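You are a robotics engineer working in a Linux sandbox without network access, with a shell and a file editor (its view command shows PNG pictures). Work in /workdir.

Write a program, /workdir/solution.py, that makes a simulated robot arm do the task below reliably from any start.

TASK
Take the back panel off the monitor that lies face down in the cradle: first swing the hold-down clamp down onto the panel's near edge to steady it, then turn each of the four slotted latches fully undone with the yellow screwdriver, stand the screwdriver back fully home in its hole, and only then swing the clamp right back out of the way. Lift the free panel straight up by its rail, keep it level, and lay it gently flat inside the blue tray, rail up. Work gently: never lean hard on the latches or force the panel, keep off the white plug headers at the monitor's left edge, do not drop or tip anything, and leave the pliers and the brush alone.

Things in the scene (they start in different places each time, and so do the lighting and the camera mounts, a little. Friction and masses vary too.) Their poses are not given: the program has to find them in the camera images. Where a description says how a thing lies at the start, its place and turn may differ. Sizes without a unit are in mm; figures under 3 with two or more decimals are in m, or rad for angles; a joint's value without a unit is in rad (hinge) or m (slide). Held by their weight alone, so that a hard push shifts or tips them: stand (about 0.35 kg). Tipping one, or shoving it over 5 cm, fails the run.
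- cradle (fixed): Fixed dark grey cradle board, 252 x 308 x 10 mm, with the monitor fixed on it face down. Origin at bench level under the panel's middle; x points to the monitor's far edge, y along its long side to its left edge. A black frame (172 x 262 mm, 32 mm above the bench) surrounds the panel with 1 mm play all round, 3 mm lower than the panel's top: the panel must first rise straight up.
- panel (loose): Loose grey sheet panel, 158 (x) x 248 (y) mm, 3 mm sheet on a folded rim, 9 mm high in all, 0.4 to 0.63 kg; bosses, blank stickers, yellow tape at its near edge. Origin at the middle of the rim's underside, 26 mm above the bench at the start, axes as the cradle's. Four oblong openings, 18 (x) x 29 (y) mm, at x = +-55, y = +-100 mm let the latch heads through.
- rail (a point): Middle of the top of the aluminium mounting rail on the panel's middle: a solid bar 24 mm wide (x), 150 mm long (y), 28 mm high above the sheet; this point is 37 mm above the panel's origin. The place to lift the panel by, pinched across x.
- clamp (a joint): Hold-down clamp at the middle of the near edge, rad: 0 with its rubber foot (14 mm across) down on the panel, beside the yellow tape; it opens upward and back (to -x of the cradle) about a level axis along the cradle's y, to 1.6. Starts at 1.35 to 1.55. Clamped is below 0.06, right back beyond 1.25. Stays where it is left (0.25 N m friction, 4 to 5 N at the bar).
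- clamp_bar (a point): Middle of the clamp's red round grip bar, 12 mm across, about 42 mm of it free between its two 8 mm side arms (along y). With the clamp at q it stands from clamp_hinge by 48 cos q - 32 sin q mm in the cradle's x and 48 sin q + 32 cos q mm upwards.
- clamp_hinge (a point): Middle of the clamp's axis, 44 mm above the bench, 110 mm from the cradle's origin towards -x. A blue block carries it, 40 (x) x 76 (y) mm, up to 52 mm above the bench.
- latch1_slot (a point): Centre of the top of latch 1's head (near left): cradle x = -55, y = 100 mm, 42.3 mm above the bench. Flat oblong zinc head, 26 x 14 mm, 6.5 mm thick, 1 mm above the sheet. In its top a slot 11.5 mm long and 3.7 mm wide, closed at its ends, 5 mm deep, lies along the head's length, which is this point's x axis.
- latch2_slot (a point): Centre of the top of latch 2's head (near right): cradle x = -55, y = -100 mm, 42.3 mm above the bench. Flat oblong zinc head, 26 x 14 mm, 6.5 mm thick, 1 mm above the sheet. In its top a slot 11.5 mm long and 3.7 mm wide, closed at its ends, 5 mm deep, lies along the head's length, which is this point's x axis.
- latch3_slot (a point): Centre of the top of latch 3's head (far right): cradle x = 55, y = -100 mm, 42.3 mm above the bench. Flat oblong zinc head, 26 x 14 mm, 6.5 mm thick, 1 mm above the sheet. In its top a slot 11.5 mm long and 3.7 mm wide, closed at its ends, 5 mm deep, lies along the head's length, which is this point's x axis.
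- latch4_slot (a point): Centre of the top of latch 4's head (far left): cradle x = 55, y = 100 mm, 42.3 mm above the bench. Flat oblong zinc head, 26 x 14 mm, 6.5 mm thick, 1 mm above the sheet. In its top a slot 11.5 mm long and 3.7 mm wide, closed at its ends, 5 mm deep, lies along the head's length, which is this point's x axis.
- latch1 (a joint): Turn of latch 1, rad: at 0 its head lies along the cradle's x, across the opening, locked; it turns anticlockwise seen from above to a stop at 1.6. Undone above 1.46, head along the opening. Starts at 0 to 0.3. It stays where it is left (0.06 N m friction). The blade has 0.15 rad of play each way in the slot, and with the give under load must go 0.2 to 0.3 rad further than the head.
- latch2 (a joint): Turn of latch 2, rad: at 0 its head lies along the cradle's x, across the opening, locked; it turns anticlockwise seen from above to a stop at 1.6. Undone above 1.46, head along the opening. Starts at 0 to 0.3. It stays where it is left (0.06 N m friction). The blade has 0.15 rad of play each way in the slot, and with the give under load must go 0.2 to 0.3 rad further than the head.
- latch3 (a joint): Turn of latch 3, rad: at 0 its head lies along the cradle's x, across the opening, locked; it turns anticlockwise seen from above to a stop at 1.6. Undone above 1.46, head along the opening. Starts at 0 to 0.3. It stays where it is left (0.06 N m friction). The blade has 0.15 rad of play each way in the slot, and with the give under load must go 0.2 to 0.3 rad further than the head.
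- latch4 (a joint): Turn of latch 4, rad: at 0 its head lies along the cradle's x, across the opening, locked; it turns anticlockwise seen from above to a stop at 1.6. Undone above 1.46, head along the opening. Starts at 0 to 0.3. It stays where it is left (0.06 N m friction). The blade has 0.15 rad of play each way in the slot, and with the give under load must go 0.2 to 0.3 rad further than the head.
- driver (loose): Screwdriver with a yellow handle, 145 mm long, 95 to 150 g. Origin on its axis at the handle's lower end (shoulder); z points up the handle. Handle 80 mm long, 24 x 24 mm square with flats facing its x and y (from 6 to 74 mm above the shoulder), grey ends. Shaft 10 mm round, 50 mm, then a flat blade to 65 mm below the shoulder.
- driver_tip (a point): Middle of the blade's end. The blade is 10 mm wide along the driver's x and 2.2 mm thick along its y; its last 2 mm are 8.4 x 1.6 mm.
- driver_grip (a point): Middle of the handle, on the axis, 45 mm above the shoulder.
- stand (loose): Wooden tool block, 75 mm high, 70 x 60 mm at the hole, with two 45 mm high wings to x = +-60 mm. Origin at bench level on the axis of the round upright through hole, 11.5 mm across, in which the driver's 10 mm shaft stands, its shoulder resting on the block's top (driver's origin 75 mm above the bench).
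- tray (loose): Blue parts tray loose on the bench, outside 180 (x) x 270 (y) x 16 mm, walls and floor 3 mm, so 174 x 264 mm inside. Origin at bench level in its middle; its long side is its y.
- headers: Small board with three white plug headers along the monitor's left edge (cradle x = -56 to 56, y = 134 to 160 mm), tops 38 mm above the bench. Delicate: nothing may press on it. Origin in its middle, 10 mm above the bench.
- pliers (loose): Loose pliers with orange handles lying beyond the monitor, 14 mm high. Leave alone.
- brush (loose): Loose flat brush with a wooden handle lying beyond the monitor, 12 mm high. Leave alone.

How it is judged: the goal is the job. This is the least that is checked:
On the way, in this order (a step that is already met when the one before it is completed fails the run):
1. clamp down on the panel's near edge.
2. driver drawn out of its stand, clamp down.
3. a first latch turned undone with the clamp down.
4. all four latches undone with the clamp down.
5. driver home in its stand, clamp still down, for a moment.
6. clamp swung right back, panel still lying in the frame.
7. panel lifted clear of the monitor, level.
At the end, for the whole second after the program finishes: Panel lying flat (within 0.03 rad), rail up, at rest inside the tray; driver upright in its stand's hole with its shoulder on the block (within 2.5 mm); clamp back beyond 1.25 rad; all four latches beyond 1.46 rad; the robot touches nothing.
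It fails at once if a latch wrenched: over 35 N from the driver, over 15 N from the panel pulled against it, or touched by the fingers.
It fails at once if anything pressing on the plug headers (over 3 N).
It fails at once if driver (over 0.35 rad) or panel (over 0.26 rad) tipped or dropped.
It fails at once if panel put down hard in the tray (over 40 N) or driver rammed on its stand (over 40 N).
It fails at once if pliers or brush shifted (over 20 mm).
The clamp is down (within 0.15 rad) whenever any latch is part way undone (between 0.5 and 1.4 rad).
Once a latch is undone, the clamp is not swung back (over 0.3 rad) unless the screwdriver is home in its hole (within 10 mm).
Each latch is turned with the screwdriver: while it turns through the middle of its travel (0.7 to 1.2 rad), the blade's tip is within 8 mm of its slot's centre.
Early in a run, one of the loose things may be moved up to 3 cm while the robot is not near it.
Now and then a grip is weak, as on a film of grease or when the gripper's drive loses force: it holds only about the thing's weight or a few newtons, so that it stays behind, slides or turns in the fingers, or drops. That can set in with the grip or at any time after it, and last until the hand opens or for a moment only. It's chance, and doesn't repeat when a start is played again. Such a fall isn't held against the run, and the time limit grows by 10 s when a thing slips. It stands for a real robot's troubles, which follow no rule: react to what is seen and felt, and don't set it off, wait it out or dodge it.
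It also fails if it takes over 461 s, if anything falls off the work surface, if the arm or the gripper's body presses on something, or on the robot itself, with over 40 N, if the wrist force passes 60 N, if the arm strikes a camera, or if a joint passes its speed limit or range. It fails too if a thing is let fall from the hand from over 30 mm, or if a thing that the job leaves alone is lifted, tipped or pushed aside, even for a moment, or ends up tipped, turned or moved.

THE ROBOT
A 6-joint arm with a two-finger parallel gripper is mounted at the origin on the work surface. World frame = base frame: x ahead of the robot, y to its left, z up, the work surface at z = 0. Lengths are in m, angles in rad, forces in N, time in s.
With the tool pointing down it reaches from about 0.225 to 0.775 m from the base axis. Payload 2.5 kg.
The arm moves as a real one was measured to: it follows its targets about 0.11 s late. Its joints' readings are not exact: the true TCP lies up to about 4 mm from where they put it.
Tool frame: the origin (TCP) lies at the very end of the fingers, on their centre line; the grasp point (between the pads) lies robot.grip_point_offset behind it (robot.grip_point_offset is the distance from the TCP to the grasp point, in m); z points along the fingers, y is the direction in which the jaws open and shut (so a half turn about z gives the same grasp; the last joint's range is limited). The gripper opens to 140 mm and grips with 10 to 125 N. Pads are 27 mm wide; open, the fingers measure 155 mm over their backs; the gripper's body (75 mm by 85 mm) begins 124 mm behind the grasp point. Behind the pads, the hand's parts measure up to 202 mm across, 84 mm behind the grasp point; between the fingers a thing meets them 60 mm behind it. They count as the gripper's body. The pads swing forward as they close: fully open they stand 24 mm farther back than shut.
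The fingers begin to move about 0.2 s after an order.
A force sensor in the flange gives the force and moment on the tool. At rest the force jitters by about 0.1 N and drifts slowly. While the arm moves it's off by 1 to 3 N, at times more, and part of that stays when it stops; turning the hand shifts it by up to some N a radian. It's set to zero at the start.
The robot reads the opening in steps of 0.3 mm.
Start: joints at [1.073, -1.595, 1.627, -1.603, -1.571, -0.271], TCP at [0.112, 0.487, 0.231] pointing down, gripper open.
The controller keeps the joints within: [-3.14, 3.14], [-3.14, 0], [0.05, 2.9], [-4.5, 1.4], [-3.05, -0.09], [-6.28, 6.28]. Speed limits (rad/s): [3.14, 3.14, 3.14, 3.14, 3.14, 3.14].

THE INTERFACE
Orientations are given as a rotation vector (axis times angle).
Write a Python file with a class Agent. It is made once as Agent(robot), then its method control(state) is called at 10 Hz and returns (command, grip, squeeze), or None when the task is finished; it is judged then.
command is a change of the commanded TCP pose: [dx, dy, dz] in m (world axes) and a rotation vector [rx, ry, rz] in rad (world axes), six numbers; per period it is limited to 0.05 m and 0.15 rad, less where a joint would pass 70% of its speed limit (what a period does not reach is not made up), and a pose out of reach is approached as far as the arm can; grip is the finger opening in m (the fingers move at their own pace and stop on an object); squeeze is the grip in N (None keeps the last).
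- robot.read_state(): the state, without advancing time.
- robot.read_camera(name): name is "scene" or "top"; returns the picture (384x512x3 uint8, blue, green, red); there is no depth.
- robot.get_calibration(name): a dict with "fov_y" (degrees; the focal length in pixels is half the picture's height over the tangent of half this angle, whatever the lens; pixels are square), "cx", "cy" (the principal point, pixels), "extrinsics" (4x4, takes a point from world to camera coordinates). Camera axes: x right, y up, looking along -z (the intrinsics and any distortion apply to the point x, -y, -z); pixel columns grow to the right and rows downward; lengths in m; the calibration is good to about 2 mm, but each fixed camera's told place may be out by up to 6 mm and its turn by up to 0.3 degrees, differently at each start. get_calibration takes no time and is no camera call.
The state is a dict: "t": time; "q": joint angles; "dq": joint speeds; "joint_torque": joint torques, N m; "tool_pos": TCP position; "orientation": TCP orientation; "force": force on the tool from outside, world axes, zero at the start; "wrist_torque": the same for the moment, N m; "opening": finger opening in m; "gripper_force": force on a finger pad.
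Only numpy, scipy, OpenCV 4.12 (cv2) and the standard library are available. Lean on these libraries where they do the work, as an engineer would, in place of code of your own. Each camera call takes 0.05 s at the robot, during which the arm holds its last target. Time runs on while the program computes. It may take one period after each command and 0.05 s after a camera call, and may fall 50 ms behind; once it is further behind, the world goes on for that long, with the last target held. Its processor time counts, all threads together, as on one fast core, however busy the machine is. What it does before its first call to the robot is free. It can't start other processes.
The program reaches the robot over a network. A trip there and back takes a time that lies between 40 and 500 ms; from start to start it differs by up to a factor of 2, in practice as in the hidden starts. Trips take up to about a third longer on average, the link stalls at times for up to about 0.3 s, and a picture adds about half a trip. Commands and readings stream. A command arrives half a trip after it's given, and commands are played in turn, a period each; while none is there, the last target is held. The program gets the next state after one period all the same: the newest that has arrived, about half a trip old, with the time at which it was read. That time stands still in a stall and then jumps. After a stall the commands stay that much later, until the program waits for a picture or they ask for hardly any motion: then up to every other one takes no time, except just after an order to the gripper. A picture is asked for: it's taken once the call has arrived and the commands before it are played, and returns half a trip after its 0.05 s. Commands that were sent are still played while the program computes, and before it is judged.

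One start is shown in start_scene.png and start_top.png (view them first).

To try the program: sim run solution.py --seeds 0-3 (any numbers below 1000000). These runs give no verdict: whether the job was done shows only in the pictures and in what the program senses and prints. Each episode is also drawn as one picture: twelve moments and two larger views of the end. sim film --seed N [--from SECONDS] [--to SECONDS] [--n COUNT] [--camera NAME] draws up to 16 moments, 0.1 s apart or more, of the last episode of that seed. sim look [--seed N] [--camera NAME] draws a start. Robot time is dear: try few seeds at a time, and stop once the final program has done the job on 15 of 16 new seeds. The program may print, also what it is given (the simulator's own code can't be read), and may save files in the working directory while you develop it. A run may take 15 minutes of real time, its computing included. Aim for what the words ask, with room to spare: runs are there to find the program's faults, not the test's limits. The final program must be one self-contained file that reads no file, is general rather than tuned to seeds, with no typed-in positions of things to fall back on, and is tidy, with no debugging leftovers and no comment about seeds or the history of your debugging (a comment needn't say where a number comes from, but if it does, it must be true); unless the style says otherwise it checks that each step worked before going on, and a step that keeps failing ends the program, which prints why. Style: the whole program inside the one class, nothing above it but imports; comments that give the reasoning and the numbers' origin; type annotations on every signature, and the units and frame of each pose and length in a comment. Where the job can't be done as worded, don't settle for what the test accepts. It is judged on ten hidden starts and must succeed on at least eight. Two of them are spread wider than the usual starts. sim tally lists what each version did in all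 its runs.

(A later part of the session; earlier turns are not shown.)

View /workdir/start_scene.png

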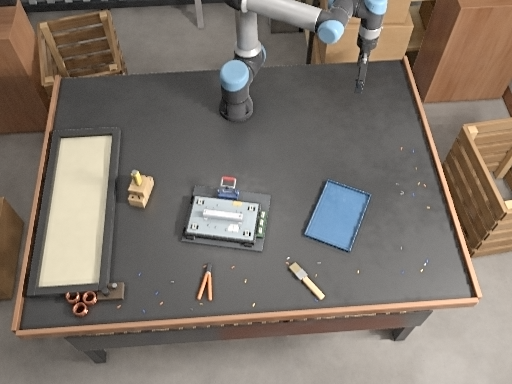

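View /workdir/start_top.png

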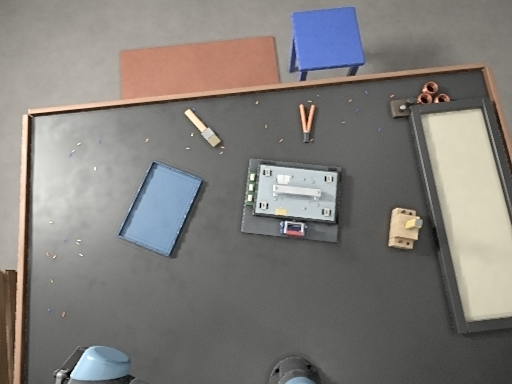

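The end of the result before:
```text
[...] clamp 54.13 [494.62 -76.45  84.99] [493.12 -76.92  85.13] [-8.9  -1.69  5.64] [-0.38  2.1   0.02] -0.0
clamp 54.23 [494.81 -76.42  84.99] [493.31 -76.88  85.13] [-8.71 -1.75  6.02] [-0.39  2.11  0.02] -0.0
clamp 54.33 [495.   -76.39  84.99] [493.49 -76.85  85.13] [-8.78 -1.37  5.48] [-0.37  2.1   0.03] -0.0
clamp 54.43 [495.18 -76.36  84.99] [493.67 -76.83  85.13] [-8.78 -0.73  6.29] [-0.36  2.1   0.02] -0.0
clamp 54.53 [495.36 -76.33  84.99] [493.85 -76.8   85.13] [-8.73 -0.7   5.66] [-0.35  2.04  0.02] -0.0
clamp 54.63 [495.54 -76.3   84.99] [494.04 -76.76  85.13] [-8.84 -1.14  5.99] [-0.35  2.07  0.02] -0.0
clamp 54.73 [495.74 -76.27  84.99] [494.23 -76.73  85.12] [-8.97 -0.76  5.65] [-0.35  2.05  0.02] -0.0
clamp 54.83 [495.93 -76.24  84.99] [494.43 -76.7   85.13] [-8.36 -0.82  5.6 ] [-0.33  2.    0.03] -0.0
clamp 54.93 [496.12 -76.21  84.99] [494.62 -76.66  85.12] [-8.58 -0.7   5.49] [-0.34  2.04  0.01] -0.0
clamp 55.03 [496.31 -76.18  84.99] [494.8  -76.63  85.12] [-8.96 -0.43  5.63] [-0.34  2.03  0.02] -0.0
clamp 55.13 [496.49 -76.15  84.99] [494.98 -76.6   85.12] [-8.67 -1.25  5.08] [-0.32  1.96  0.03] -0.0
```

```bash
cd /workdir; cat > vt2.py <<'E'
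from vt import *
T=[];D=[]
for k in range(14):
    d,im,st=load(k);v=V();v.calibration=d
    I={n:np.mean(im[n][:2],0).astype(np.float32) for n in d}
    b,g,r=cv2.split(I['top'])
    P=v.search(np.minimum(b,r),(.158,.248),.035);S=[*v.search(np.clip(r-b,0,40),(.13,.075),.045),.4];A={};row=[];H={};SS={}
    for n in('top','scene'):
        for m in(5,2): P,e=v.fit(n,I[n],v.panel_model,P,[.003,.003,.03],m)
        A[n]=[]
        for at in v.LATCHES:
            def model(p):
                c=(at[0]+p[1],at[1]+p[2])
                return [(0,v.box(P,(.018,.029),(.0345,.035),c)),(1,v.box(P,(.026,.014),(.0358,.0423),c,p[0])),(2,v.box(P,(.0115,.0037),(.042,.0423),c,p[0]))]
            p,e=v.fit(n,I[n],model,[.15,0,0],[.25,.003,.003],1);A[n].append(p[0])
            c=v.place(P,[*at,0]);row.append(ortho(d[n],I[n],c[0],c[1],.04,.025,.00025,P[2]).clip(0,255).astype(np.uint8))
            cv2.putText(row[-1],'%.2f'%p[0],(5,20),0,.7,(0,0,255),2)
        for m in(5,2): S,e=v.fit(n,I[n],v.stand_model,S,[.003,.003,.06,.2],m)
        def sm(y):
            B=v.stand_model([*S[:3],y[0]]);h=[S[0],S[1],y[0]]
            sgn=np.sign((v.eye(n)-[S[0],S[1],0])@v.turn(y[0])[:,0])
            return B[:3]+[(3,v.box(h,(.0004,.009),(.09,.14),(.012*sgn,0)))]+B[3:]
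        ys=np.arange(-1.5,1.6,.1);u,w=np.meshgrid(*[np.arange(-12,13)]*2);c=proj(d[n],[S[0],S[1],.115]).round().astype(int);px=np.c_[u.ravel(),w.ravel()]+c
        seen=I[n][px[:,1],px[:,0]];E=[]
        for y in ys:
            L=v.render(n,sm([y]),px.astype(float));E.append(np.mean((L@np.linalg.lstsq(L,seen,rcond=None)[0]-seen)**2))
        H[n]=np.array(E);SS[n]=S[3]
    print(k,np.array(A['top']),np.array(A['scene']),'handle',[round(ys[np.argmin(x)],2) for x in(H['top'],H['scene'],H['top']+H['scene'])],np.round([SS['top'],SS['scene'],S[2]],2));D.append(np.array(A['top'])-A['scene']);T.append(np.hstack(row))
print(np.mean(D),np.std(D));cv2.imwrite('z.png',np.vstack(T[:6]))
E
OMP_NUM_THREADS=1 python3 vt2.py
```

View /workdir/z.png

```text
0 [0.2722 0.2356 0.2344 0.2353] [0.2169 0.2973 0.3066 0.1918] handle [np.float64(0.6), np.float64(0.0), np.float64(0.5)] [0.51 0.32 0.2 ]
1 [ 0.0338  0.3309  0.2055 -0.0178] [0.166  0.2954 0.2545 0.0039] handle [np.float64(-0.2), np.float64(0.0), np.float64(-0.2)] [-0.17  0.34  0.17]
2 [0.0701 0.0578 0.0876 0.1647] [-0.0432  0.0164  0.0147  0.0411] handle [np.float64(-0.1), np.float64(-0.2), np.float64(-0.2)] [-0.06 -0.26  0.04]
3 [ 0.2133  0.0852  0.2716 -0.027 ] [ 0.2431 -0.0661  0.2607  0.0204] handle [np.float64(0.8), np.float64(0.6), np.float64(0.7)] [0.78 0.63 0.11]
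4 [-0.0118  0.2287  0.1464  0.0423] [0.0584 0.3311 0.3033 0.1385] handle [np.float64(-1.3), np.float64(0.1), np.float64(0.2)] [ 0.27  0.03 -0.08]
5 [0.0856 0.1459 0.2839 0.1965] [0.1009 0.1357 0.1778 0.2127] handle [np.float64(1.0), np.float64(0.9), np.float64(1.0)] [0.39 0.91 0.28]
6 [0.1231 0.112  0.0767 0.1938] [0.1165 0.1238 0.109  0.2038] handle [np.float64(0.6), np.float64(0.8), np.float64(0.6)] [0.6  0.73 0.16]
7 [0.2976 0.1784 0.2499 0.2486] [0.2418 0.1861 0.2069 0.1132] handle [np.float64(0.3), np.float64(0.2), np.float64(0.2)] [ 0.32  0.14 -0.18]
8 [0.0844 0.16   0.2129 0.1286] [0.1283 0.1899 0.2919 0.1813] handle [np.float64(0.2), np.float64(0.1), np.float64(0.1)] [ 0.23  0.06 -0.31]
9 [0.3955 0.1088 0.1454 0.2863] [0.2847 0.172  0.288  0.1984] handle [np.float64(0.5), np.float64(0.8), np.float64(0.7)] [ 0.52  0.72 -0.02]
10 [ 0.1019  0.2263  0.1365 -0.0045] [0.0854 0.2176 0.0681 0.1403] handle [np.float64(0.7), np.float64(0.0), np.float64(0.8)] [0.63 0.79 0.21]
11 [0.1726 0.0632 0.1871 0.013 ] [0.3006 0.0751 0.2792 0.0706] handle [np.float64(-0.5), np.float64(-0.6), np.float64(-0.6)] [ 1.08  0.94 -0.1 ]
12 [0.0496 0.0724 0.2356 0.0293] [0.2578 0.0585 0.0646 0.3032] handle [np.float64(-0.5), np.float64(-0.6), np.float64(-0.5)] [ 1.09  0.97 -0.35]
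13 [0.298  0.0371 0.0993 0.3558] [0.0733 0.0495 0.0313 0.0451] handle [np.float64(0.2), np.float64(-0.1), np.float64(0.1)] [ 0.42  0.35 -0.16]
-0.0033488014609243566 0.10283436866343426
```

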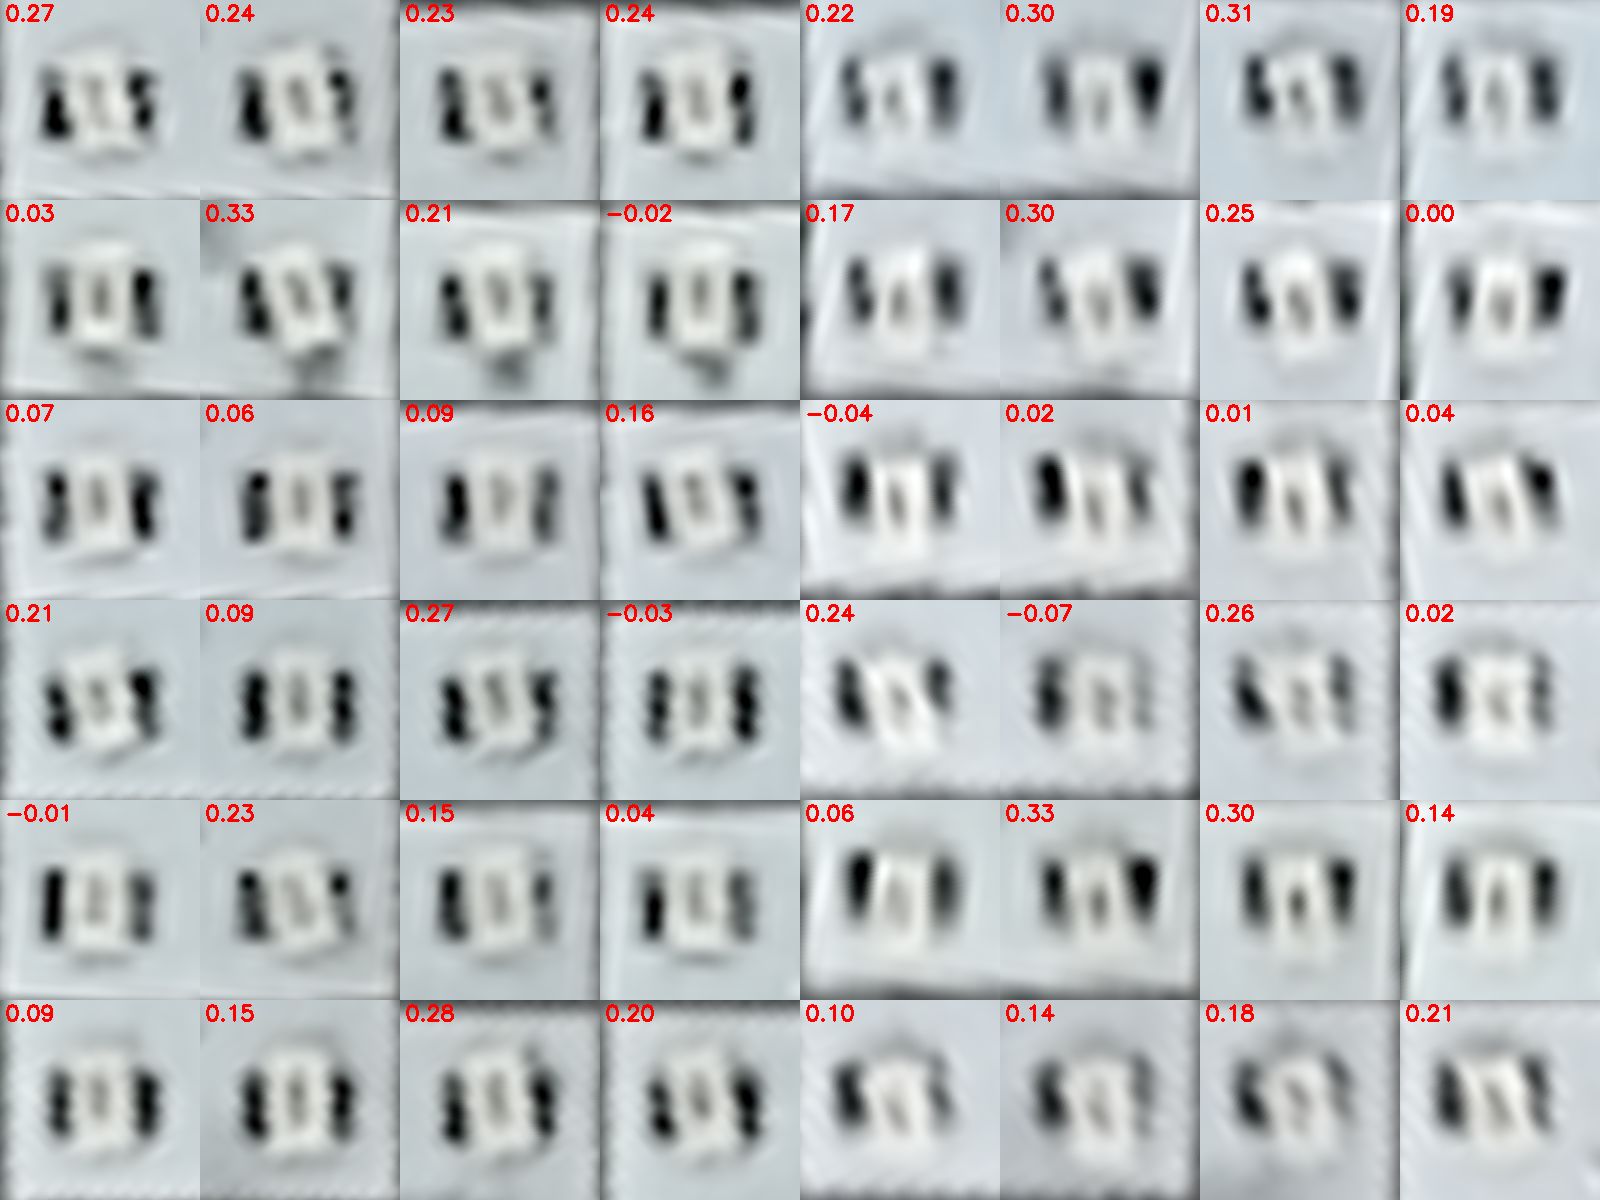

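```bash
cd /workdir; cat > vt3.py <<'E'
from vt import *
R={}
for k in range(14):
    d,im,st=load(k);v=V();v.calibration=d
    I={n:np.mean(im[n][:2],0).astype(np.float32) for n in d}
    b,g,r=cv2.split(I['top'])
    P=v.search(np.minimum(b,r),(.158,.248),.035);orig=v.render
    for n in('top','scene'):
        v.render=orig
        for m in(5,2): P,e=v.fit(n,I[n],v.panel_model,P,[.003,.003,.03],m)
        def flat(*a):
            L=orig(*a);return np.c_[L[:,0],L[:,1:].reshape(len(L),-1,5).sum(2)]
        v.render=flat
        for at in v.LATCHES:
          for name in ('a','b','c','d'):
            def model(p):
                c=(at[0]+p[1],at[1]+p[2])
                return [(0,v.box(P,(.018,.029),(.0345,.035),c)),(1,v.box(P,(.026,.014),(.0358,.0423),c,p[0]))]+([(2,v.box(P,(.0115,.0037),(.042,.0423),c,p[0]))] if name!='b' else [])
            J=I[n] if name in 'ab' else (I[n]/255)**2.2*255 if name=='c' else cv2.GaussianBlur(I[n],(0,0),.5)
            p,e=v.fit(n,J,model,[.15,0,0],[.25,.003,.003],1);R.setdefault((name,n),[]).append(p[0])
for name in 'abcd':
    a,b=np.array(R[name,'top']),np.array(R[name,'scene']);print(name,a.mean(),b.mean(),a.std(),b.std(),(a-b).std(),np.abs(a-b).max())
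E
OMP_NUM_THREADS=1 python3 vt3.py
```

```text
a 0.15622370542371142 0.16155727151231153 0.11235773379967902 0.10206153771989655 0.1126830781491714 0.3455948074889257
b 0.16178698792801055 0.17191651756500925 0.12397776362447283 0.11890905500587039 0.13083427999048325 0.36977014326693824
c 0.1439517696860723 0.1491307761754019 0.10091361278143295 0.08815905363551442 0.09283656650335619 0.2668112387023746
d 0.1479469583036169 0.16040800546429593 0.1061241047817276 0.10253393527128811 0.10870754680512108 0.32774137757719823
```

```bash
cd /workdir; cat > parts/head.py <<'E'
from typing import Any, Callable, Generator

import cv2
import numpy as np
from numpy.typing import ArrayLike
from scipy.optimize import least_squares
from scipy.spatial.transform import Rotation


class Agent:
    """Takes the back panel off the monitor and lays it in the tray.

    Lengths are in m, angles in rad, forces in N. "World" is the base frame as the arm reads
    it. A "pose" is (x, y, yaw) of a thing's origin in the world. The hand always points down;
    its yaw is that of its x axis, and the jaws shut at right angles to that.

    The cameras resolve 3 to 4 mm a pixel and may be 10 mm out, while the blade has under 1 mm
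    of play, so pictures give the layout and touch gives the last millimetres. The job is
    written as generators: each `yield` is one control period.
    """

    Steps = Generator[None, None, Any]

    # From the task's description: m, in the cradle's frame, heights above the bench.
    LATCHES = ((-0.055, 0.100), (-0.055, -0.100), (0.055, -0.100), (0.055, 0.100))
    SHEET_Z = 0.035
    HEAD_Z = 0.0423
    RAIL_Z = 0.063
    STAND_Z = 0.075
    HINGE = (-0.110, 0.0, 0.044)
    BAR = (0.048, 0.0, 0.032)  # m from the hinge with the clamp down

    HOLD = 0.018  # m from the driver's shoulder up to the TCP: the pads lie wholly on the flats
    TIP = HOLD + 0.065  # m from the TCP down to the blade's end
    FLANGE = 0.33  # m from the force sensor down to the TCP (measured as moment over force)
    TRAVEL_Z = 0.23  # m, TCP height at which the empty hand clears the standing driver (0.155)
    UP = np.array([0.0, 0.0, 1.0])
    # The top camera is nearer and looks down more steeply, so it errs less.
    TRUST = {"top": 0.6, "scene": 0.4}

    class Setback(Exception):
        """A step did not work; the text says why."""

    def __init__(self, robot: Any) -> None:
        self.robot = robot
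        self.calibration = {name: robot.get_calibration(name) for name in self.TRUST}
        self.state = robot.read_state()
        self.pos = np.array(self.state["tool_pos"])  # commanded TCP position, m, world
        self.yaw = self.hand_yaw()  # commanded yaw of the hand, rad, world
        self.sent = (self.pos.copy(), Rotation.from_rotvec(self.state["orientation"]))
        self.park = self.pos.copy()  # m, world: from here the arm hides nothing from the cameras
        self.grip, self.squeeze = 0.14, 20.0  # m, N
        self.zero = np.zeros(6)  # force (N) and moment (N m) read with nothing touched
        self.images: dict[str, np.ndarray] = {}
        self.seen: dict[str, np.ndarray] = {}  # the cradle's pose according to each camera
        self.cradle = np.zeros(3)  # the cradle's pose as felt
        self.rise = 0.0  # m by which the arm reads heights too high
        self.plan = self.job()

    def control(self, state: dict) -> tuple[np.ndarray, float, float] | None:
        """Run the job for one period and send the change of the commanded pose."""
        self.state = state
        try:
            next(self.plan)
        except StopIteration:
            return None
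        except self.Setback as why:
            print(f"Stopped at {state['t']:.0f} s: {why}")
            return None
        attitude = Rotation.from_euler("xz", [np.pi, self.yaw])
        command = np.r_[self.pos - self.sent[0], (attitude * self.sent[1].inv()).as_rotvec()]
        self.sent = (self.pos.copy(), attitude)
        return command, self.grip, self.squeeze

E
cat > parts/job.py <<'E'
    # ------------------------------------------------------------------ the job

    def job(self) -> Steps:
        """The whole task, in order."""
        yield from self.look()
        self.find_cradle()
        clamp = self.clamp_angle()
        yield from self.feel_cradle()
        yield from self.swing_clamp(clamp, closing=True)
        yield from self.look()
        print('clamp', self.clamp_angle())
        for attempt in range(4):
            angles = self.latch_angles()
            print('latches', angles)
            locked = [i for i, angle in enumerate(angles) if angle < 1.2]
            if not locked:
                break
            stand = self.find_stand()
            home = yield from self.take_driver(stand)
            try:
                yield from self.undo_latches(locked, angles)
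            except self.Setback as why:
                print(why)
            yield from self.return_driver(home)
            yield from self.look()
        yield from self.swing_clamp(0.0, closing=False)
        yield from self.look()
        print('clamp', self.clamp_angle())
        tray = self.find_tray()
        yield from self.lift_panel()
        yield from self.lay_panel(tray)
        yield from self.look()

    def feel_cradle(self) -> Steps:
        """Touch the rail's top, end and side with the shut fingers to place the cradle."""
        x_axis, y_axis = self.turn(self.cradle[2]).T[:2]
        self.grip = 0.0
        # The pads' 27 mm width lies across the 24 mm rail, so the first touch can't miss it.
        yield from self.travel(self.on_cradle([0, -0.045, self.RAIL_Z + 0.008]), self.cradle[2])
        if not (yield from self.probe(-self.UP, 0.018, 2.5)):
            raise self.Setback("the rail is not where the cameras saw it")
        self.rise = self.pos[2] - self.RAIL_Z
        # The shut fingers are 15 mm thick, and 5 N slides the panel 1 mm up to its frame.
        for axis, half, yaw in ((y_axis, 0.075, 0.0), (x_axis, 0.012, np.pi / 2)):
            expected = self.on_cradle([0, 0, self.RAIL_Z - 0.008]) - axis * (half + 0.0075 - 0.0015)
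            start = expected - 0.014 * axis
            yield from self.hop(start + 0.011 * self.UP, self.cradle[2] + yaw, start[2] + 0.018)
            if (yield from self.probe(-self.UP, 0.011, 4.0, lead=0.003)):
                raise self.Setback("no room beside the rail")
            if not (yield from self.probe(axis, 0.028, 5.0, lead=0.002)):
                raise self.Setback("the rail's side was not felt")
            self.cradle[:2] += axis[:2] * ((self.pos - expected) @ axis)
            yield from self.move(self.pos - 0.004 * axis)
        print('cradle', self.cradle, self.rise, {c: self.cradle - p for c, p in self.seen.items()})

    def bar(self, angle: float) -> np.ndarray:
        """The grip bar's middle (m, cradle frame) with the clamp at `angle` rad."""
        return self.HINGE + Rotation.from_euler("y", -angle).apply(self.BAR)

    def swing_clamp(self, angle: float, closing: bool) -> Steps:
        """Pinch the clamp's bar, now at `angle` rad, and lead it down or right back."""
        below = 0.009 * self.UP  # the fingertips reach 3 mm past the 12 mm bar
        hinge = self.on_cradle(self.HINGE) - below
        self.grip, self.squeeze = 0.028, 15.0
        yield from self.travel(self.on_cradle(self.bar(angle)) + 0.008 * self.UP,
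                               self.cradle[2] + np.pi / 2, self.RAIL_Z + 0.06)
        if (yield from self.probe(-self.UP, 0.017, 4.0, lead=0.003)):
            raise self.Setback("a finger came down on the clamp")
        yield from self.shut(15.0)
        if not 0.008 < self.state["opening"] < 0.018:
            raise self.Setback("the clamp's bar is not between the fingers")
        sign, goal = (-1, -0.07) if closing else (1, 1.45)
        give, drag = 0.0, 0.0
        while sign * (goal - angle) > 0:
            creeping = closing and angle < 0.06
            angle += sign * (0.004 if creeping else 0.012 if closing and angle < 0.2 else 0.03)
            arm = self.on_cradle(self.bar(angle)) - below - hinge
            outward = arm / np.linalg.norm(arm)
            forward = sign * np.cross(outward, self.turn(self.cradle[2])[:, 1])
            force = self.state["force"] - self.zero[:3]
            give += 1.5e-5 * (force @ outward)
            self.pos = hinge + arm + give * outward
            resistance = -force @ forward
            if not creeping:
                drag += 0.3 * (resistance - drag)
            if resistance > 25.0 or (creeping and resistance > drag + 6.0):
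                break
            yield
        print('swing', angle, give, drag, resistance)
        yield from self.pause(5)
        self.pos = np.array(self.state["tool_pos"])
        yield from self.release(0.028)

    def take_driver(self, stand: np.ndarray) -> Steps:
        """Grip the driver and draw it out; gives the hand's (x, y, z, yaw) with it home."""
        home = np.array([stand[0], stand[1], self.STAND_Z + self.HOLD + self.rise])
        self.grip = 0.055
        yield from self.travel(home + 0.070 * self.UP, stand[3] + np.pi / 2)
        if (yield from self.probe(-self.UP, 0.015, 3.0, lead=0.003)):
            raise self.Setback("a finger came down on the driver")
        yield from self.move(home, speed=0.08)
        for yaw, squeeze in ((stand[3] + np.pi / 2, 20.0), (stand[3], 100.0)):
            yield from self.release(0.055)
            yield from self.move(self.pos, yaw)
            yield from self.settle()
            yield from self.shut(20.0)
            self.squeeze = squeeze
            for _ in range(12):
                self.comply(self.FLANGE + 0.04, 1e-4, 0.1)
                yield
            print('grip', self.state['opening'], self.state['gripper_force'], self.pos - home, self.load(0.37))
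            if not 0.021 < self.state["opening"] < 0.027:
                raise self.Setback("the handle's flats are not between the fingers")
        home = np.r_[self.pos, self.yaw]
        yield from self.move(self.pos + 0.075 * self.UP, speed=0.05)
        yield from self.move(self.pos + 0.04 * self.UP)
        yield from self.settle()
        self.check_driver()
        return home

    def check_driver(self) -> None:
        pass

    def undo_latches(self, locked: list, angles: np.ndarray) -> Steps:
        """Undo the latches numbered in `locked`, whose heads stand at `angles` rad."""
        bias, blade = np.zeros(3), 0.0
        for count, i in enumerate(locked):
            drawn = self.on_cradle([*self.LATCHES[i], self.HEAD_Z + self.TIP])
            slot = drawn + bias
            heading = self.cradle[2] + np.clip(0.15 + 0.75 * (angles[i] - 0.15), 0.03, 0.27)
            yield from self.travel(slot + 0.06 * self.UP, heading + blade, slot[2] + 0.06)
            yield from self.settle()
            self.check_driver()
            if count == 0:
                yield from self.move(slot + 0.006 * self.UP, heading + np.pi / 4)
                if not (yield from self.probe(-self.UP, 0.012, 2.5)):
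                    raise self.Setback("the blade did not meet the latch's head")
                print('top', self.pos - slot)
                slot[2] = self.pos[2]
            for attempt in range(3):
                if count == 0 or attempt:
                    slot, width = yield from self.feel_head(slot, heading + np.pi / 2, 0.007, heading + blade)
                    if width > 0.020:
                        blade = np.pi / 2 - blade
                    slot, width = yield from self.feel_head(slot, heading, 0.013, heading + blade)
                if (yield from self.enter_slot(slot, heading + blade)):
                    break
            else:
                raise self.Setback(f"the blade would not enter latch {i + 1}")
            bias = self.pos + 0.0043 * self.UP - drawn
            print(i, 'bias', bias)
            yield from self.turn_latch(self.cradle[2] + blade)

    def feel_head(self, slot: np.ndarray, bearing: float, half: float, yaw: float) -> Steps:
        """Touch a head from both sides along `bearing`."""
        axis = self.turn(bearing)[:, 0]
        edges = []
        for sign in (1, -1):
            start = slot + sign * (half + 0.008) * axis + 0.001 * self.UP
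            yield from self.hop(start, yaw, slot[2] + 0.004)
            if (yield from self.probe(-self.UP, 0.005, 2.5, lead=0.002)):
                raise self.Setback("the blade came down on something beside the latch")
            if not (yield from self.probe(-sign * axis, 0.012, 1.0, lead=0.0012, reach=self.TIP)):
                raise self.Setback("the latch's side was not felt")
            edges.append((self.pos - slot) @ axis)
            yield from self.move(self.pos + sign * 0.002 * axis)
        print('head', np.mean(edges), edges[0] - edges[1])
        return slot + np.mean(edges) * axis, edges[0] - edges[1]

    def enter_slot(self, slot: np.ndarray, yaw: float) -> Steps:
        """Lower the blade into the slot; tells whether it went in."""
        yield from self.hop(slot + 0.002 * self.UP, yaw, slot[2] + 0.004)
        yield from self.probe(-self.UP, 0.009, 3.0, lead=0.0012, reach=self.TIP, yielding=True)
        depth = slot[2] - self.pos[2]
        print('depth', depth)
        if depth < 0.0037:
            return False
        yield from self.move(self.pos + 0.0007 * self.UP)
        return True

    def turn_latch(self, locked_yaw: float) -> Steps:
        """Turn the engaged latch up to its stop and take the blade out."""
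        yield from self.settle()
        start = self.pos.copy()
        torques = []
        while self.yaw - locked_yaw < 2.05:
            turned = self.yaw - locked_yaw
            self.yaw += 0.045 if turned < 1.65 else 0.01
            self.comply(self.FLANGE + self.TIP, 2.5e-5, 0.5)
            torque = self.zero[5] - self.state["wrist_torque"][2]
            torques.append(torque)
            if turned > 1.65 and np.mean(torques[-2:]) > 0.14:
                break
            yield
        print('turn', self.yaw - locked_yaw, self.hand_yaw() - locked_yaw, self.pos - start, np.round(torques, 2))
        yield from self.move(self.pos, self.yaw - 0.2)
        yield from self.move(self.pos + 0.010 * self.UP, speed=0.02)

    def return_driver(self, home: np.ndarray) -> Steps:
        """Stand the driver back in its hole; `home` is as given by take_driver."""
        yield from self.travel(home[:3] + 0.115 * self.UP, home[3], home[2] + 0.115)
        yield from self.settle()
        self.check_driver()
        yield from self.move(home[:3] + 0.069 * self.UP)
        yield from self.probe(-self.UP, 0.024, 3.0, lead=0.002, reach=self.TIP, yielding=True)
        print('return', self.pos - home[:3])
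        if self.pos[2] < home[2] + 0.047:
            yield from self.move(np.r_[self.pos[:2], home[2] + 0.008], speed=0.04)
            yield from self.probe(-self.UP, 0.015, 3.0)
        print('return', self.pos - home[:3])
        if self.pos[2] > home[2] + 0.002:
            raise self.Setback("the driver would not go home")
        yield from self.release(0.055)

    def lift_panel(self) -> Steps:
        """Grip the rail and lift the panel off the latches."""
        self.grip = 0.050
        yield from self.travel(self.on_cradle([0, 0, self.SHEET_Z + 0.005]), self.cradle[2] + np.pi / 2)
        yield from self.settle()
        yield from self.shut(20.0)
        self.squeeze = 100.0
        yield from self.pause(5)
        empty = self.zero.copy()
        if (yield from self.probe(self.UP, 0.016, 11.0, lead=0.0015, yielding=True)):
            raise self.Setback("the panel is held by something")
        yield from self.move(self.pos + 0.075 * self.UP, speed=0.1)
        yield from self.settle()
        print('weight', self.zero - empty, self.state['opening'])

    def lay_panel(self, tray: np.ndarray) -> Steps:
        """Carry the panel over the tray and lower it in."""
        yaw = self.nearest(tray[2] + np.pi / 2, self.yaw)
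        floor = np.array([tray[0], tray[1], 0.003 + 0.009 + 0.005 + self.rise])
        yield from self.travel(floor + 0.020 * self.UP, yaw, self.pos[2])
        yield from self.probe(-self.UP, 0.026, 3.0)
        print('laid', self.pos - floor)
        yield from self.release(0.050)

E
cat > parts/motion.py <<'E'
    # ------------------------------------------------------------------ moving and feeling

    def hand_yaw(self) -> float:
        """The hand's measured yaw (rad, world), between -pi/2 and 3 pi/2."""
        x_axis = Rotation.from_rotvec(self.state["orientation"]).apply([1.0, 0.0, 0.0])
        return float(np.pi / 2 + np.arctan2(-x_axis[0], x_axis[1]))

    @staticmethod
    def nearest(yaw: float, wanted: float) -> float:
        """`yaw` give or take half turns, as near as can be to `wanted` (rad)."""
        return wanted + (yaw - wanted + np.pi / 2) % np.pi - np.pi / 2

    def on_cradle(self, point: ArrayLike) -> np.ndarray:
        """Where the arm reads (m, world) a `point` of the cradle's frame (m) to be."""
        return self.place(self.cradle, point) + self.rise * self.UP

    def pause(self, periods: int) -> Steps:
        """Hold still for so many fresh readings; a stalled link repeats the old one."""
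        while periods:
            before = self.state["t"]
            yield
            periods -= self.state["t"] > before

    def move(self, goal: ArrayLike, yaw: float | None = None, speed: float = 0.3) -> Steps:
        """Go straight to `goal` (m, world) and `yaw` (rad) at up to `speed` (m/s)."""
        start, start_yaw = self.pos.copy(), self.yaw
        shift, swing = goal - start, 0.0 if yaw is None else yaw - start_yaw
        length = np.linalg.norm(shift)
        # The eased profile peaks at 1.5 times its mean speed and 6 L / T^2 of acceleration;
        # 1.3 rad/s is inside the 0.15 rad a period allows, and 0.8 m/s^2 is gentle.
        seconds = max(1.5 * length / speed, 1.5 * abs(swing) / 1.3, np.sqrt(6 * length / 0.8))
        for u in np.linspace(0, 1, int(np.ceil(seconds * 10)) + 1)[1:]:
            eased = u * u * (3 - 2 * u)
            self.pos, self.yaw = start + eased * shift, start_yaw + eased * swing
            yield

    def hop(self, goal: np.ndarray, yaw: float, height: float) -> Steps:
        """Go up to `height` (m), across, and down to `goal` (m, world) at `yaw` (rad)."""
        height = max(height, self.pos[2], goal[2])
        yield from self.move(np.r_[self.pos[:2], height])
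        yield from self.move(np.r_[goal[:2], height], yaw)
        yield from self.move(goal, speed=0.15)

    def travel(self, goal: np.ndarray, yaw: float, height: float = TRAVEL_Z) -> Steps:
        yield from self.hop(goal, yaw, height)

    def settle(self) -> Steps:
        """Wait for the arm to catch up, then take the force sensor's zero afresh."""
        for _ in range(12):
            if (np.linalg.norm(self.state["tool_pos"] - self.pos) < 3e-4
                    and np.abs(self.state["dq"]).max() < 0.01):
                break
            yield from self.pause(1)
        readings = []
        for _ in range(3):
            yield from self.pause(1)
            readings.append(np.r_[self.state["force"], self.state["wrist_torque"]])
        self.zero = np.mean(readings, axis=0)

    def load(self, lever: float) -> np.ndarray:
        """Force (N, world) on a point `lever` m below the sensor, since the last zero.

        The sideways part comes from the moment, which is ten times less noisy."""
        moment = self.state["wrist_torque"] - self.zero[3:]
        return np.array([-moment[1] / lever, moment[0] / lever,
                         self.state["force"][2] - self.zero[2]])

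    def comply(self, lever: float, gain: float, slack: float) -> None:
        """Give way sideways by `gain` m for each N over `slack` felt at `lever` m."""
        force = self.load(lever)[:2]
        step = gain * (force - np.clip(force, -slack, slack))
        self.pos = self.pos + np.r_[np.clip(step, -3e-4, 3e-4), 0.0]

    def probe(self, direction: np.ndarray, distance: float, limit: float, lead: float = 0.0015,
              reach: float = 0.0, yielding: bool = False) -> Steps:
        """Advance along the unit vector `direction` (world) until the resistance passes `limit`
        N or `distance` m is covered; tells whether there was contact, and stays at it.

        Contact is reported about 0.5 s late and the arm is as stiff as 10 N/mm (both measured),
        so the target never gets more than `lead` m ahead of the reported position: that bounds
        the force however the link stalls. `reach` (m) is how far below the TCP contact is
        expected. If `yielding`, the hand gives way to side forces."""
        yield from self.settle()
        start = self.pos @ direction
        lag = start - self.state["tool_pos"] @ direction
        while True:
            done = self.state["tool_pos"] @ direction + lag - start
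            sent = self.pos @ direction - start
            if -self.load(self.FLANGE + reach) @ direction > limit:
                self.pos = self.pos + (done - sent) * direction
                return True
            if done > distance - 3e-4:
                return False
            self.pos = self.pos + direction * np.clip(min(done + lead, distance) - sent, 0, lead / 4)
            if yielding:
                self.comply(self.FLANGE + reach, 2.5e-5, 0.3)
            yield

    def shut(self, squeeze: float) -> Steps:
        """Close the fingers with `squeeze` N and wait until they have stopped."""
        self.squeeze = squeeze
        # Stepping the order by 4 mm a period keeps the fingers from striking the thing.
        while self.grip > 0.0:
            self.grip = max(0.0, self.grip - 0.004) if self.grip > 0.008 else 0.0
            yield
        yield from self.pause(8)

    def release(self, opening: float) -> Steps:
        """Open the fingers to `opening` m and wait for them."""
        self.grip = opening
        for _ in range(30):
            if self.state["opening"] > opening - 0.003:
                return
            yield from self.pause(1)
        raise self.Setback("the fingers would not open")

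E
cat > parts/find.py <<'E'
    # ------------------------------------------------------------------ finding things

    def look(self) -> Steps:
        """Take the arm out of the way and photograph the bench with both cameras."""
        yield from self.travel(self.park, self.yaw)
        yield from self.settle()
        self.images = {name: self.robot.read_camera(name).astype(np.float32)
                       for name in self.TRUST}

    def locate(self, images: dict, model: Callable, start: ArrayLike, scale: list) -> dict:
        """Each camera's fit of `model` to its picture, from the top camera's rough `start`."""
        fits = {}
        for name in self.TRUST:
            # The first, wider window lets the fit travel the 20 mm the cameras may differ by.
            for margin in (5, 2):
                start, unexplained = self.fit(name, images[name], model, start, scale, margin)
            if unexplained > 0.5:
                raise self.Setback(f"the {name} camera's picture does not match the thing sought")
            fits[name] = start
        return fits

    def merge(self, fits: dict) -> np.ndarray:
        """One world pose from both cameras' poses, less the errors they made on the cradle."""
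        return sum(trust * (fits[name][:3] + np.r_[self.cradle[:2] - self.seen[name][:2], 0.0])
                   for name, trust in self.TRUST.items())

    def find_cradle(self) -> None:
        """Place the cradle by its panel, a light grey rectangle in a dark frame."""
        rough = self.search(self.images["top"].min(axis=2), (0.158, 0.248), self.SHEET_Z)
        self.seen = self.locate(self.images, self.panel_model, rough, [0.003, 0.003, 0.03])
        self.cradle = sum(trust * self.seen[name] for name, trust in self.TRUST.items())

    def find_tray(self) -> np.ndarray:
        """The tray's pose, from how much bluer than red the pictures are."""
        blue = {name: image[..., :1] - image[..., 2:] for name, image in self.images.items()}
        rough = self.search(np.clip(blue["top"][..., 0], 0, 40), (0.180, 0.270), 0.008)
        return self.merge(self.locate(blue, self.tray_model, rough, [0.003, 0.003, 0.03]))

    def find_stand(self) -> np.ndarray:
        """The stand's pose followed by the driver's yaw (rad, world)."""
        warm = np.clip(self.images["top"][..., 2] - self.images["top"][..., 0], 0, 40)
        rough = self.search(warm, (0.130, 0.075), 0.045)
        fits = self.locate(self.images, self.stand_model, [*rough, rough[2]],
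                           [0.003, 0.003, 0.06, 0.2])
        yaws = rough[2] + np.arange(-1.5, 1.6, 0.1)
        misfit = np.zeros(len(yaws))
        for name, pose in fits.items():
            centre = np.round(self.project(name, self.place(pose, [0, 0, 0.115]))).astype(int)
            pixels = centre + np.mgrid[-12:13, -12:13].reshape(2, -1).T
            seen = self.images[name][pixels[:, 1], pixels[:, 0]]
            for k, yaw in enumerate(yaws):
                handle = np.array([pose[0], pose[1], yaw])
                facing = np.sign((self.eye(name)[:2] - pose[:2]) @ self.turn(yaw)[:2, 0])
                stripe = self.box(handle, (0.0004, 0.009), (0.090, 0.140), (0.012 * facing, 0.0))
                layers = self.render(name, self.stand_model([*pose[:3], yaw]) + [(3, stripe)], pixels)
                misfit[k] += np.sum((layers @ np.linalg.lstsq(layers, seen)[0] - seen) ** 2)
        return np.r_[self.merge(fits), yaws[np.argmin(misfit)]]

    def clamp_angle(self) -> float:
        """The clamp's angle (rad): where along its arc the bar shows reddest."""
        angles = np.arange(-0.1, 1.7, 0.02)
        across = np.linspace(-0.015, 0.015, 7)[:, None] * [0, 1, 0]
        points = np.array([self.bar(angle) + across for angle in angles])
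        score = np.zeros(len(angles))
        for name, image in self.images.items():
            red = cv2.GaussianBlur(image[..., 2] - image[..., :2].max(axis=2), (0, 0), 1.0)
            uv = self.project(name, self.place(self.seen[name], points)).astype(np.float32)
            score += cv2.remap(red, uv[..., 0], uv[..., 1], cv2.INTER_CUBIC).mean(axis=1)
        print('red', score.max())
        return float(angles[np.argmax(score)])

    def latch_angles(self) -> np.ndarray:
        """The four heads' angles (rad, from the cradle's x), good to about 0.05 rad."""
        angles = np.zeros(4)
        for name, image in self.images.items():
            light = 255 * (image / 255) ** 2.2  # undo the gamma so that part-covered pixels mix
            for i, at in enumerate(self.LATCHES):
                def model(p: np.ndarray) -> list:
                    pose, centre = self.seen[name], at + p[1:]
                    return [(0, self.box(pose, (0.018, 0.029), (0.0345, self.SHEET_Z), centre)),
                            (1, self.box(pose, (0.026, 0.014), (0.0358, self.HEAD_Z), centre, p[0])),
                            (2, self.box(pose, (0.0115, 0.0037), (0.042, self.HEAD_Z), centre, p[0]))]

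                fits = [self.fit(name, light, model, [a, 0, 0], [0.25, 0.003, 0.003], 1)
                        for a in (0.15, 1.57)]
                angles[i] += min(fits, key=lambda f: f[1])[0][0] / 2
        return angles

E
cat > parts/dev.py <<'E'

import pickle, sys
np.set_printoptions(precision=4,suppress=True,linewidth=250)
Base=Agent
class Agent(Base):
    def __init__(s,robot):
        super().__init__(robot);s.log=[];s.pics=[];s.id='%04d'%(abs(s.calibration['top']['extrinsics'][0,3])*1e7%10000);print('id',s.id)
        class R:
            def read_camera(_,n):
                im=robot.read_camera(n);s.pics.append((n,im,s.state,s.pos.copy(),s.yaw,s.where()));return im
            def read_state(_): return robot.read_state()
        s.robot=R();s.last=None;s.marks=[]
    def where(s):
        f=sys._getframe();o=[]
        g=s.plan
        if g.gi_running:
            while f: o.append(f.f_code.co_name);f=f.f_back
            return '/'.join(o[::-1][-6:-2])
        while g is not None and hasattr(g,'gi_code'): o.append(g.gi_code.co_name);g=g.gi_yieldfrom
        return '/'.join(o[1:])
    def save(s): pickle.dump(dict(log=s.log,pics=s.pics,cal=s.calibration,seen=s.seen,cradle=s.cradle,rise=s.rise),open(f'data/run{s.id}.pkl','wb'))
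    def control(s,st):
        try: r=super().control(st)
        except Exception: s.save();raise
        w=s.where() if r else 'end';s.log.append((w,s.pos.copy(),s.yaw,st,s.zero.copy(),s.grip,s.squeeze))
        if w.split('/')[0]!=s.last: s.last=w.split('/')[0];s.marks.append('%s@%.0f'%(s.last,st['t']));s.save() if len(s.marks)%3==0 else 0
        if r is None: s.save();print(' '.join(s.marks))
        return r
E
cat >> parts/dev.py <<'E'
    def check_driver(s):
        for n in s.TRUST: s.robot.read_camera(n)
E
cat > build.sh <<'E'
cat parts/head.py parts/job.py parts/motion.py parts/find.py parts/vision.py | sed -e :a -e '/^\n*$/{$d;N;ba' -e '}' > solution.py; cat solution.py parts/dev.py > dev.py
E
sh build.sh; time sim run dev.py --seeds 0
```

```text
seed 0: ran (256.36 s, 3.26 s of it while the program computed)
  peaks (forces smoothed over 0.04 s; joint_speed as a share of its limit): {'wrist_N': 29.59, 'joint_speed': 0.47}
  printed:
    id 0569
    red 129.58045959472656
    cradle [ 0.6268 -0.0565  0.1621] -0.0030221486663582625 {'top': array([-0.0055, -0.0009,  0.0007]), 'scene': array([ 0.0117, -0.0051, -0.001 ])}
    swing 0.011999999999999057 0.0024343245312433244 6.8427991858694055 13.638870271790974
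    red 119.00531387329102
    clamp 1.3877787807814457e-17
    latches [0.2069 0.2214 0.25   0.1473]
    grip 0.02373 19.426513016223907 [-0.  0.  0.] [ 0.1068 -0.0246  0.6519]
    grip 0.022374 97.66124367713928 [ 0. -0.  0.] [ 0.0347 -0.0101  1.5331]
    top [0.     0.     0.0006]
    head 3.24843590643626e-05 0.015795985209168428
    head -9.872754100824846e-05 0.03525214856670847
    depth 0.004840952087694847
    0 bias [-0.0001 -0.      0.0007]
    turn 2.057658113396832 2.015742673765477 [-0.0002  0.      0.    ] [-0.    0.   -0.   -0.01 -0.   -0.    0.01 -0.   -0.01 -0.    0.01  0.03  0.04  0.04  0.04  0.04  0.06  0.05  0.05  0.03  0.04  0.03  0.05  0.04  0.03  0.03  0.03  0.02  0.03  0.03  0.04  0.03  0.04  0.03  0.03  0.04  0.04  0.02  0.03  0.03  0.02
      0.03  0.02  0.03  0.02  0.04  0.02  0.03  0.04  0.03  0.02  0.04  0.03  0.03  0.03  0.04  0.03  0.04  0.03  0.04  0.04  0.03  0.04  0.04  0.05  0.05  0.07  0.06  0.07  0.08  0.09]
    depth 0.005250340224401462
    1 bias [-0.0001 -0.      0.0005]
    turn 2.058547436015633 2.01661870245336 [ 0. -0.  0.] [ 0.    0.   -0.   -0.01  0.01 -0.    0.   -0.01  0.    0.01  0.02  0.05  0.05  0.03  0.05  0.05  0.04  0.04  0.06  0.05  0.04  0.04  0.04  0.03  0.02  0.03  0.03  0.04  0.03  0.04  0.04  0.03  0.04  0.05  0.04  0.03  0.04  0.03  0.04  0.03  0.03
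      0.02  0.03  0.02  0.03  0.03  0.03  0.04  0.04  0.03  0.03  0.05  0.04  0.04  0.04  0.04  0.03  0.04  0.03  0.04  0.04  0.04  0.04  0.04  0.06  0.07  0.07  0.07  0.08  0.09]
    depth 0.005376558610477117
    2 bias [-0.0001 -0.      0.0001]
    turn 2.055037444563434 2.0131506926658664 [-0.      0.0001  0.    ] [-0.    0.01  0.    0.01  0.01  0.01 -0.    0.    0.01  0.01  0.03  0.04  0.05  0.05  0.05  0.05  0.04  0.04  0.03  0.04  0.05  0.04  0.05  0.04  0.04  0.04  0.03  0.04  0.03  0.04  0.03  0.04  0.03  0.04  0.03  0.04  0.04  0.03  0.03  0.03  0.03
      0.03  0.03  0.04  0.03  0.03  0.04  0.03  0.05  0.04  0.02  0.04  0.04  0.03  0.04  0.04  0.04  0.05  0.03  0.03  0.04  0.03  0.03  0.05  0.05  0.06  0.07  0.08  0.09  0.08  0.08]
    depth 0.004809238633452437
    3 bias [-0.0001 -0.      0.0003]
    turn 2.0579633034450486 2.0160546648428506 [-0.0002  0.0001  0.    ] [-0.    0.    0.    0.    0.01 -0.01 -0.01 -0.02 -0.    0.01  0.05  0.05  0.06  0.05  0.04  0.04  0.05  0.04  0.05  0.03  0.03  0.03  0.03  0.04  0.04  0.03  0.03  0.03  0.04  0.04  0.04  0.03  0.03  0.03  0.03  0.02  0.03  0.03  0.03  0.03  0.03
      0.03  0.02  0.04  0.03  0.04  0.03  0.03  0.03  0.03  0.02  0.03  0.03  0.03  0.03  0.04  0.02  0.03  0.03  0.03  0.04  0.03  0.04  0.02  0.04  0.04  0.04  0.05  0.06  0.07  0.08  0.08]
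    return [0.    0.    0.045]
    return [0.     0.     0.0004]
    latches [1.5818 1.6015 1.5894 1.5957]
    swing 1.470000000000001 0.004088494275156298 8.882514407159723 8.524037754861885
    red 125.20124816894531
    clamp 1.5000000000000002
    Stopped at 255 s: the panel is held by something
    look@0 feel_cradle@0 swing_clamp@33 look@49 take_driver@54 undo_latches@81 return_driver@188 look@207 swing_clamp@213 look@231 lift_panel@237 end@255
seed 0 drawn, picture: /workdir/pics/film_16_0.png
1 run

real	5m4.027s
user	0m0.037s
sys	0m0.012s
```

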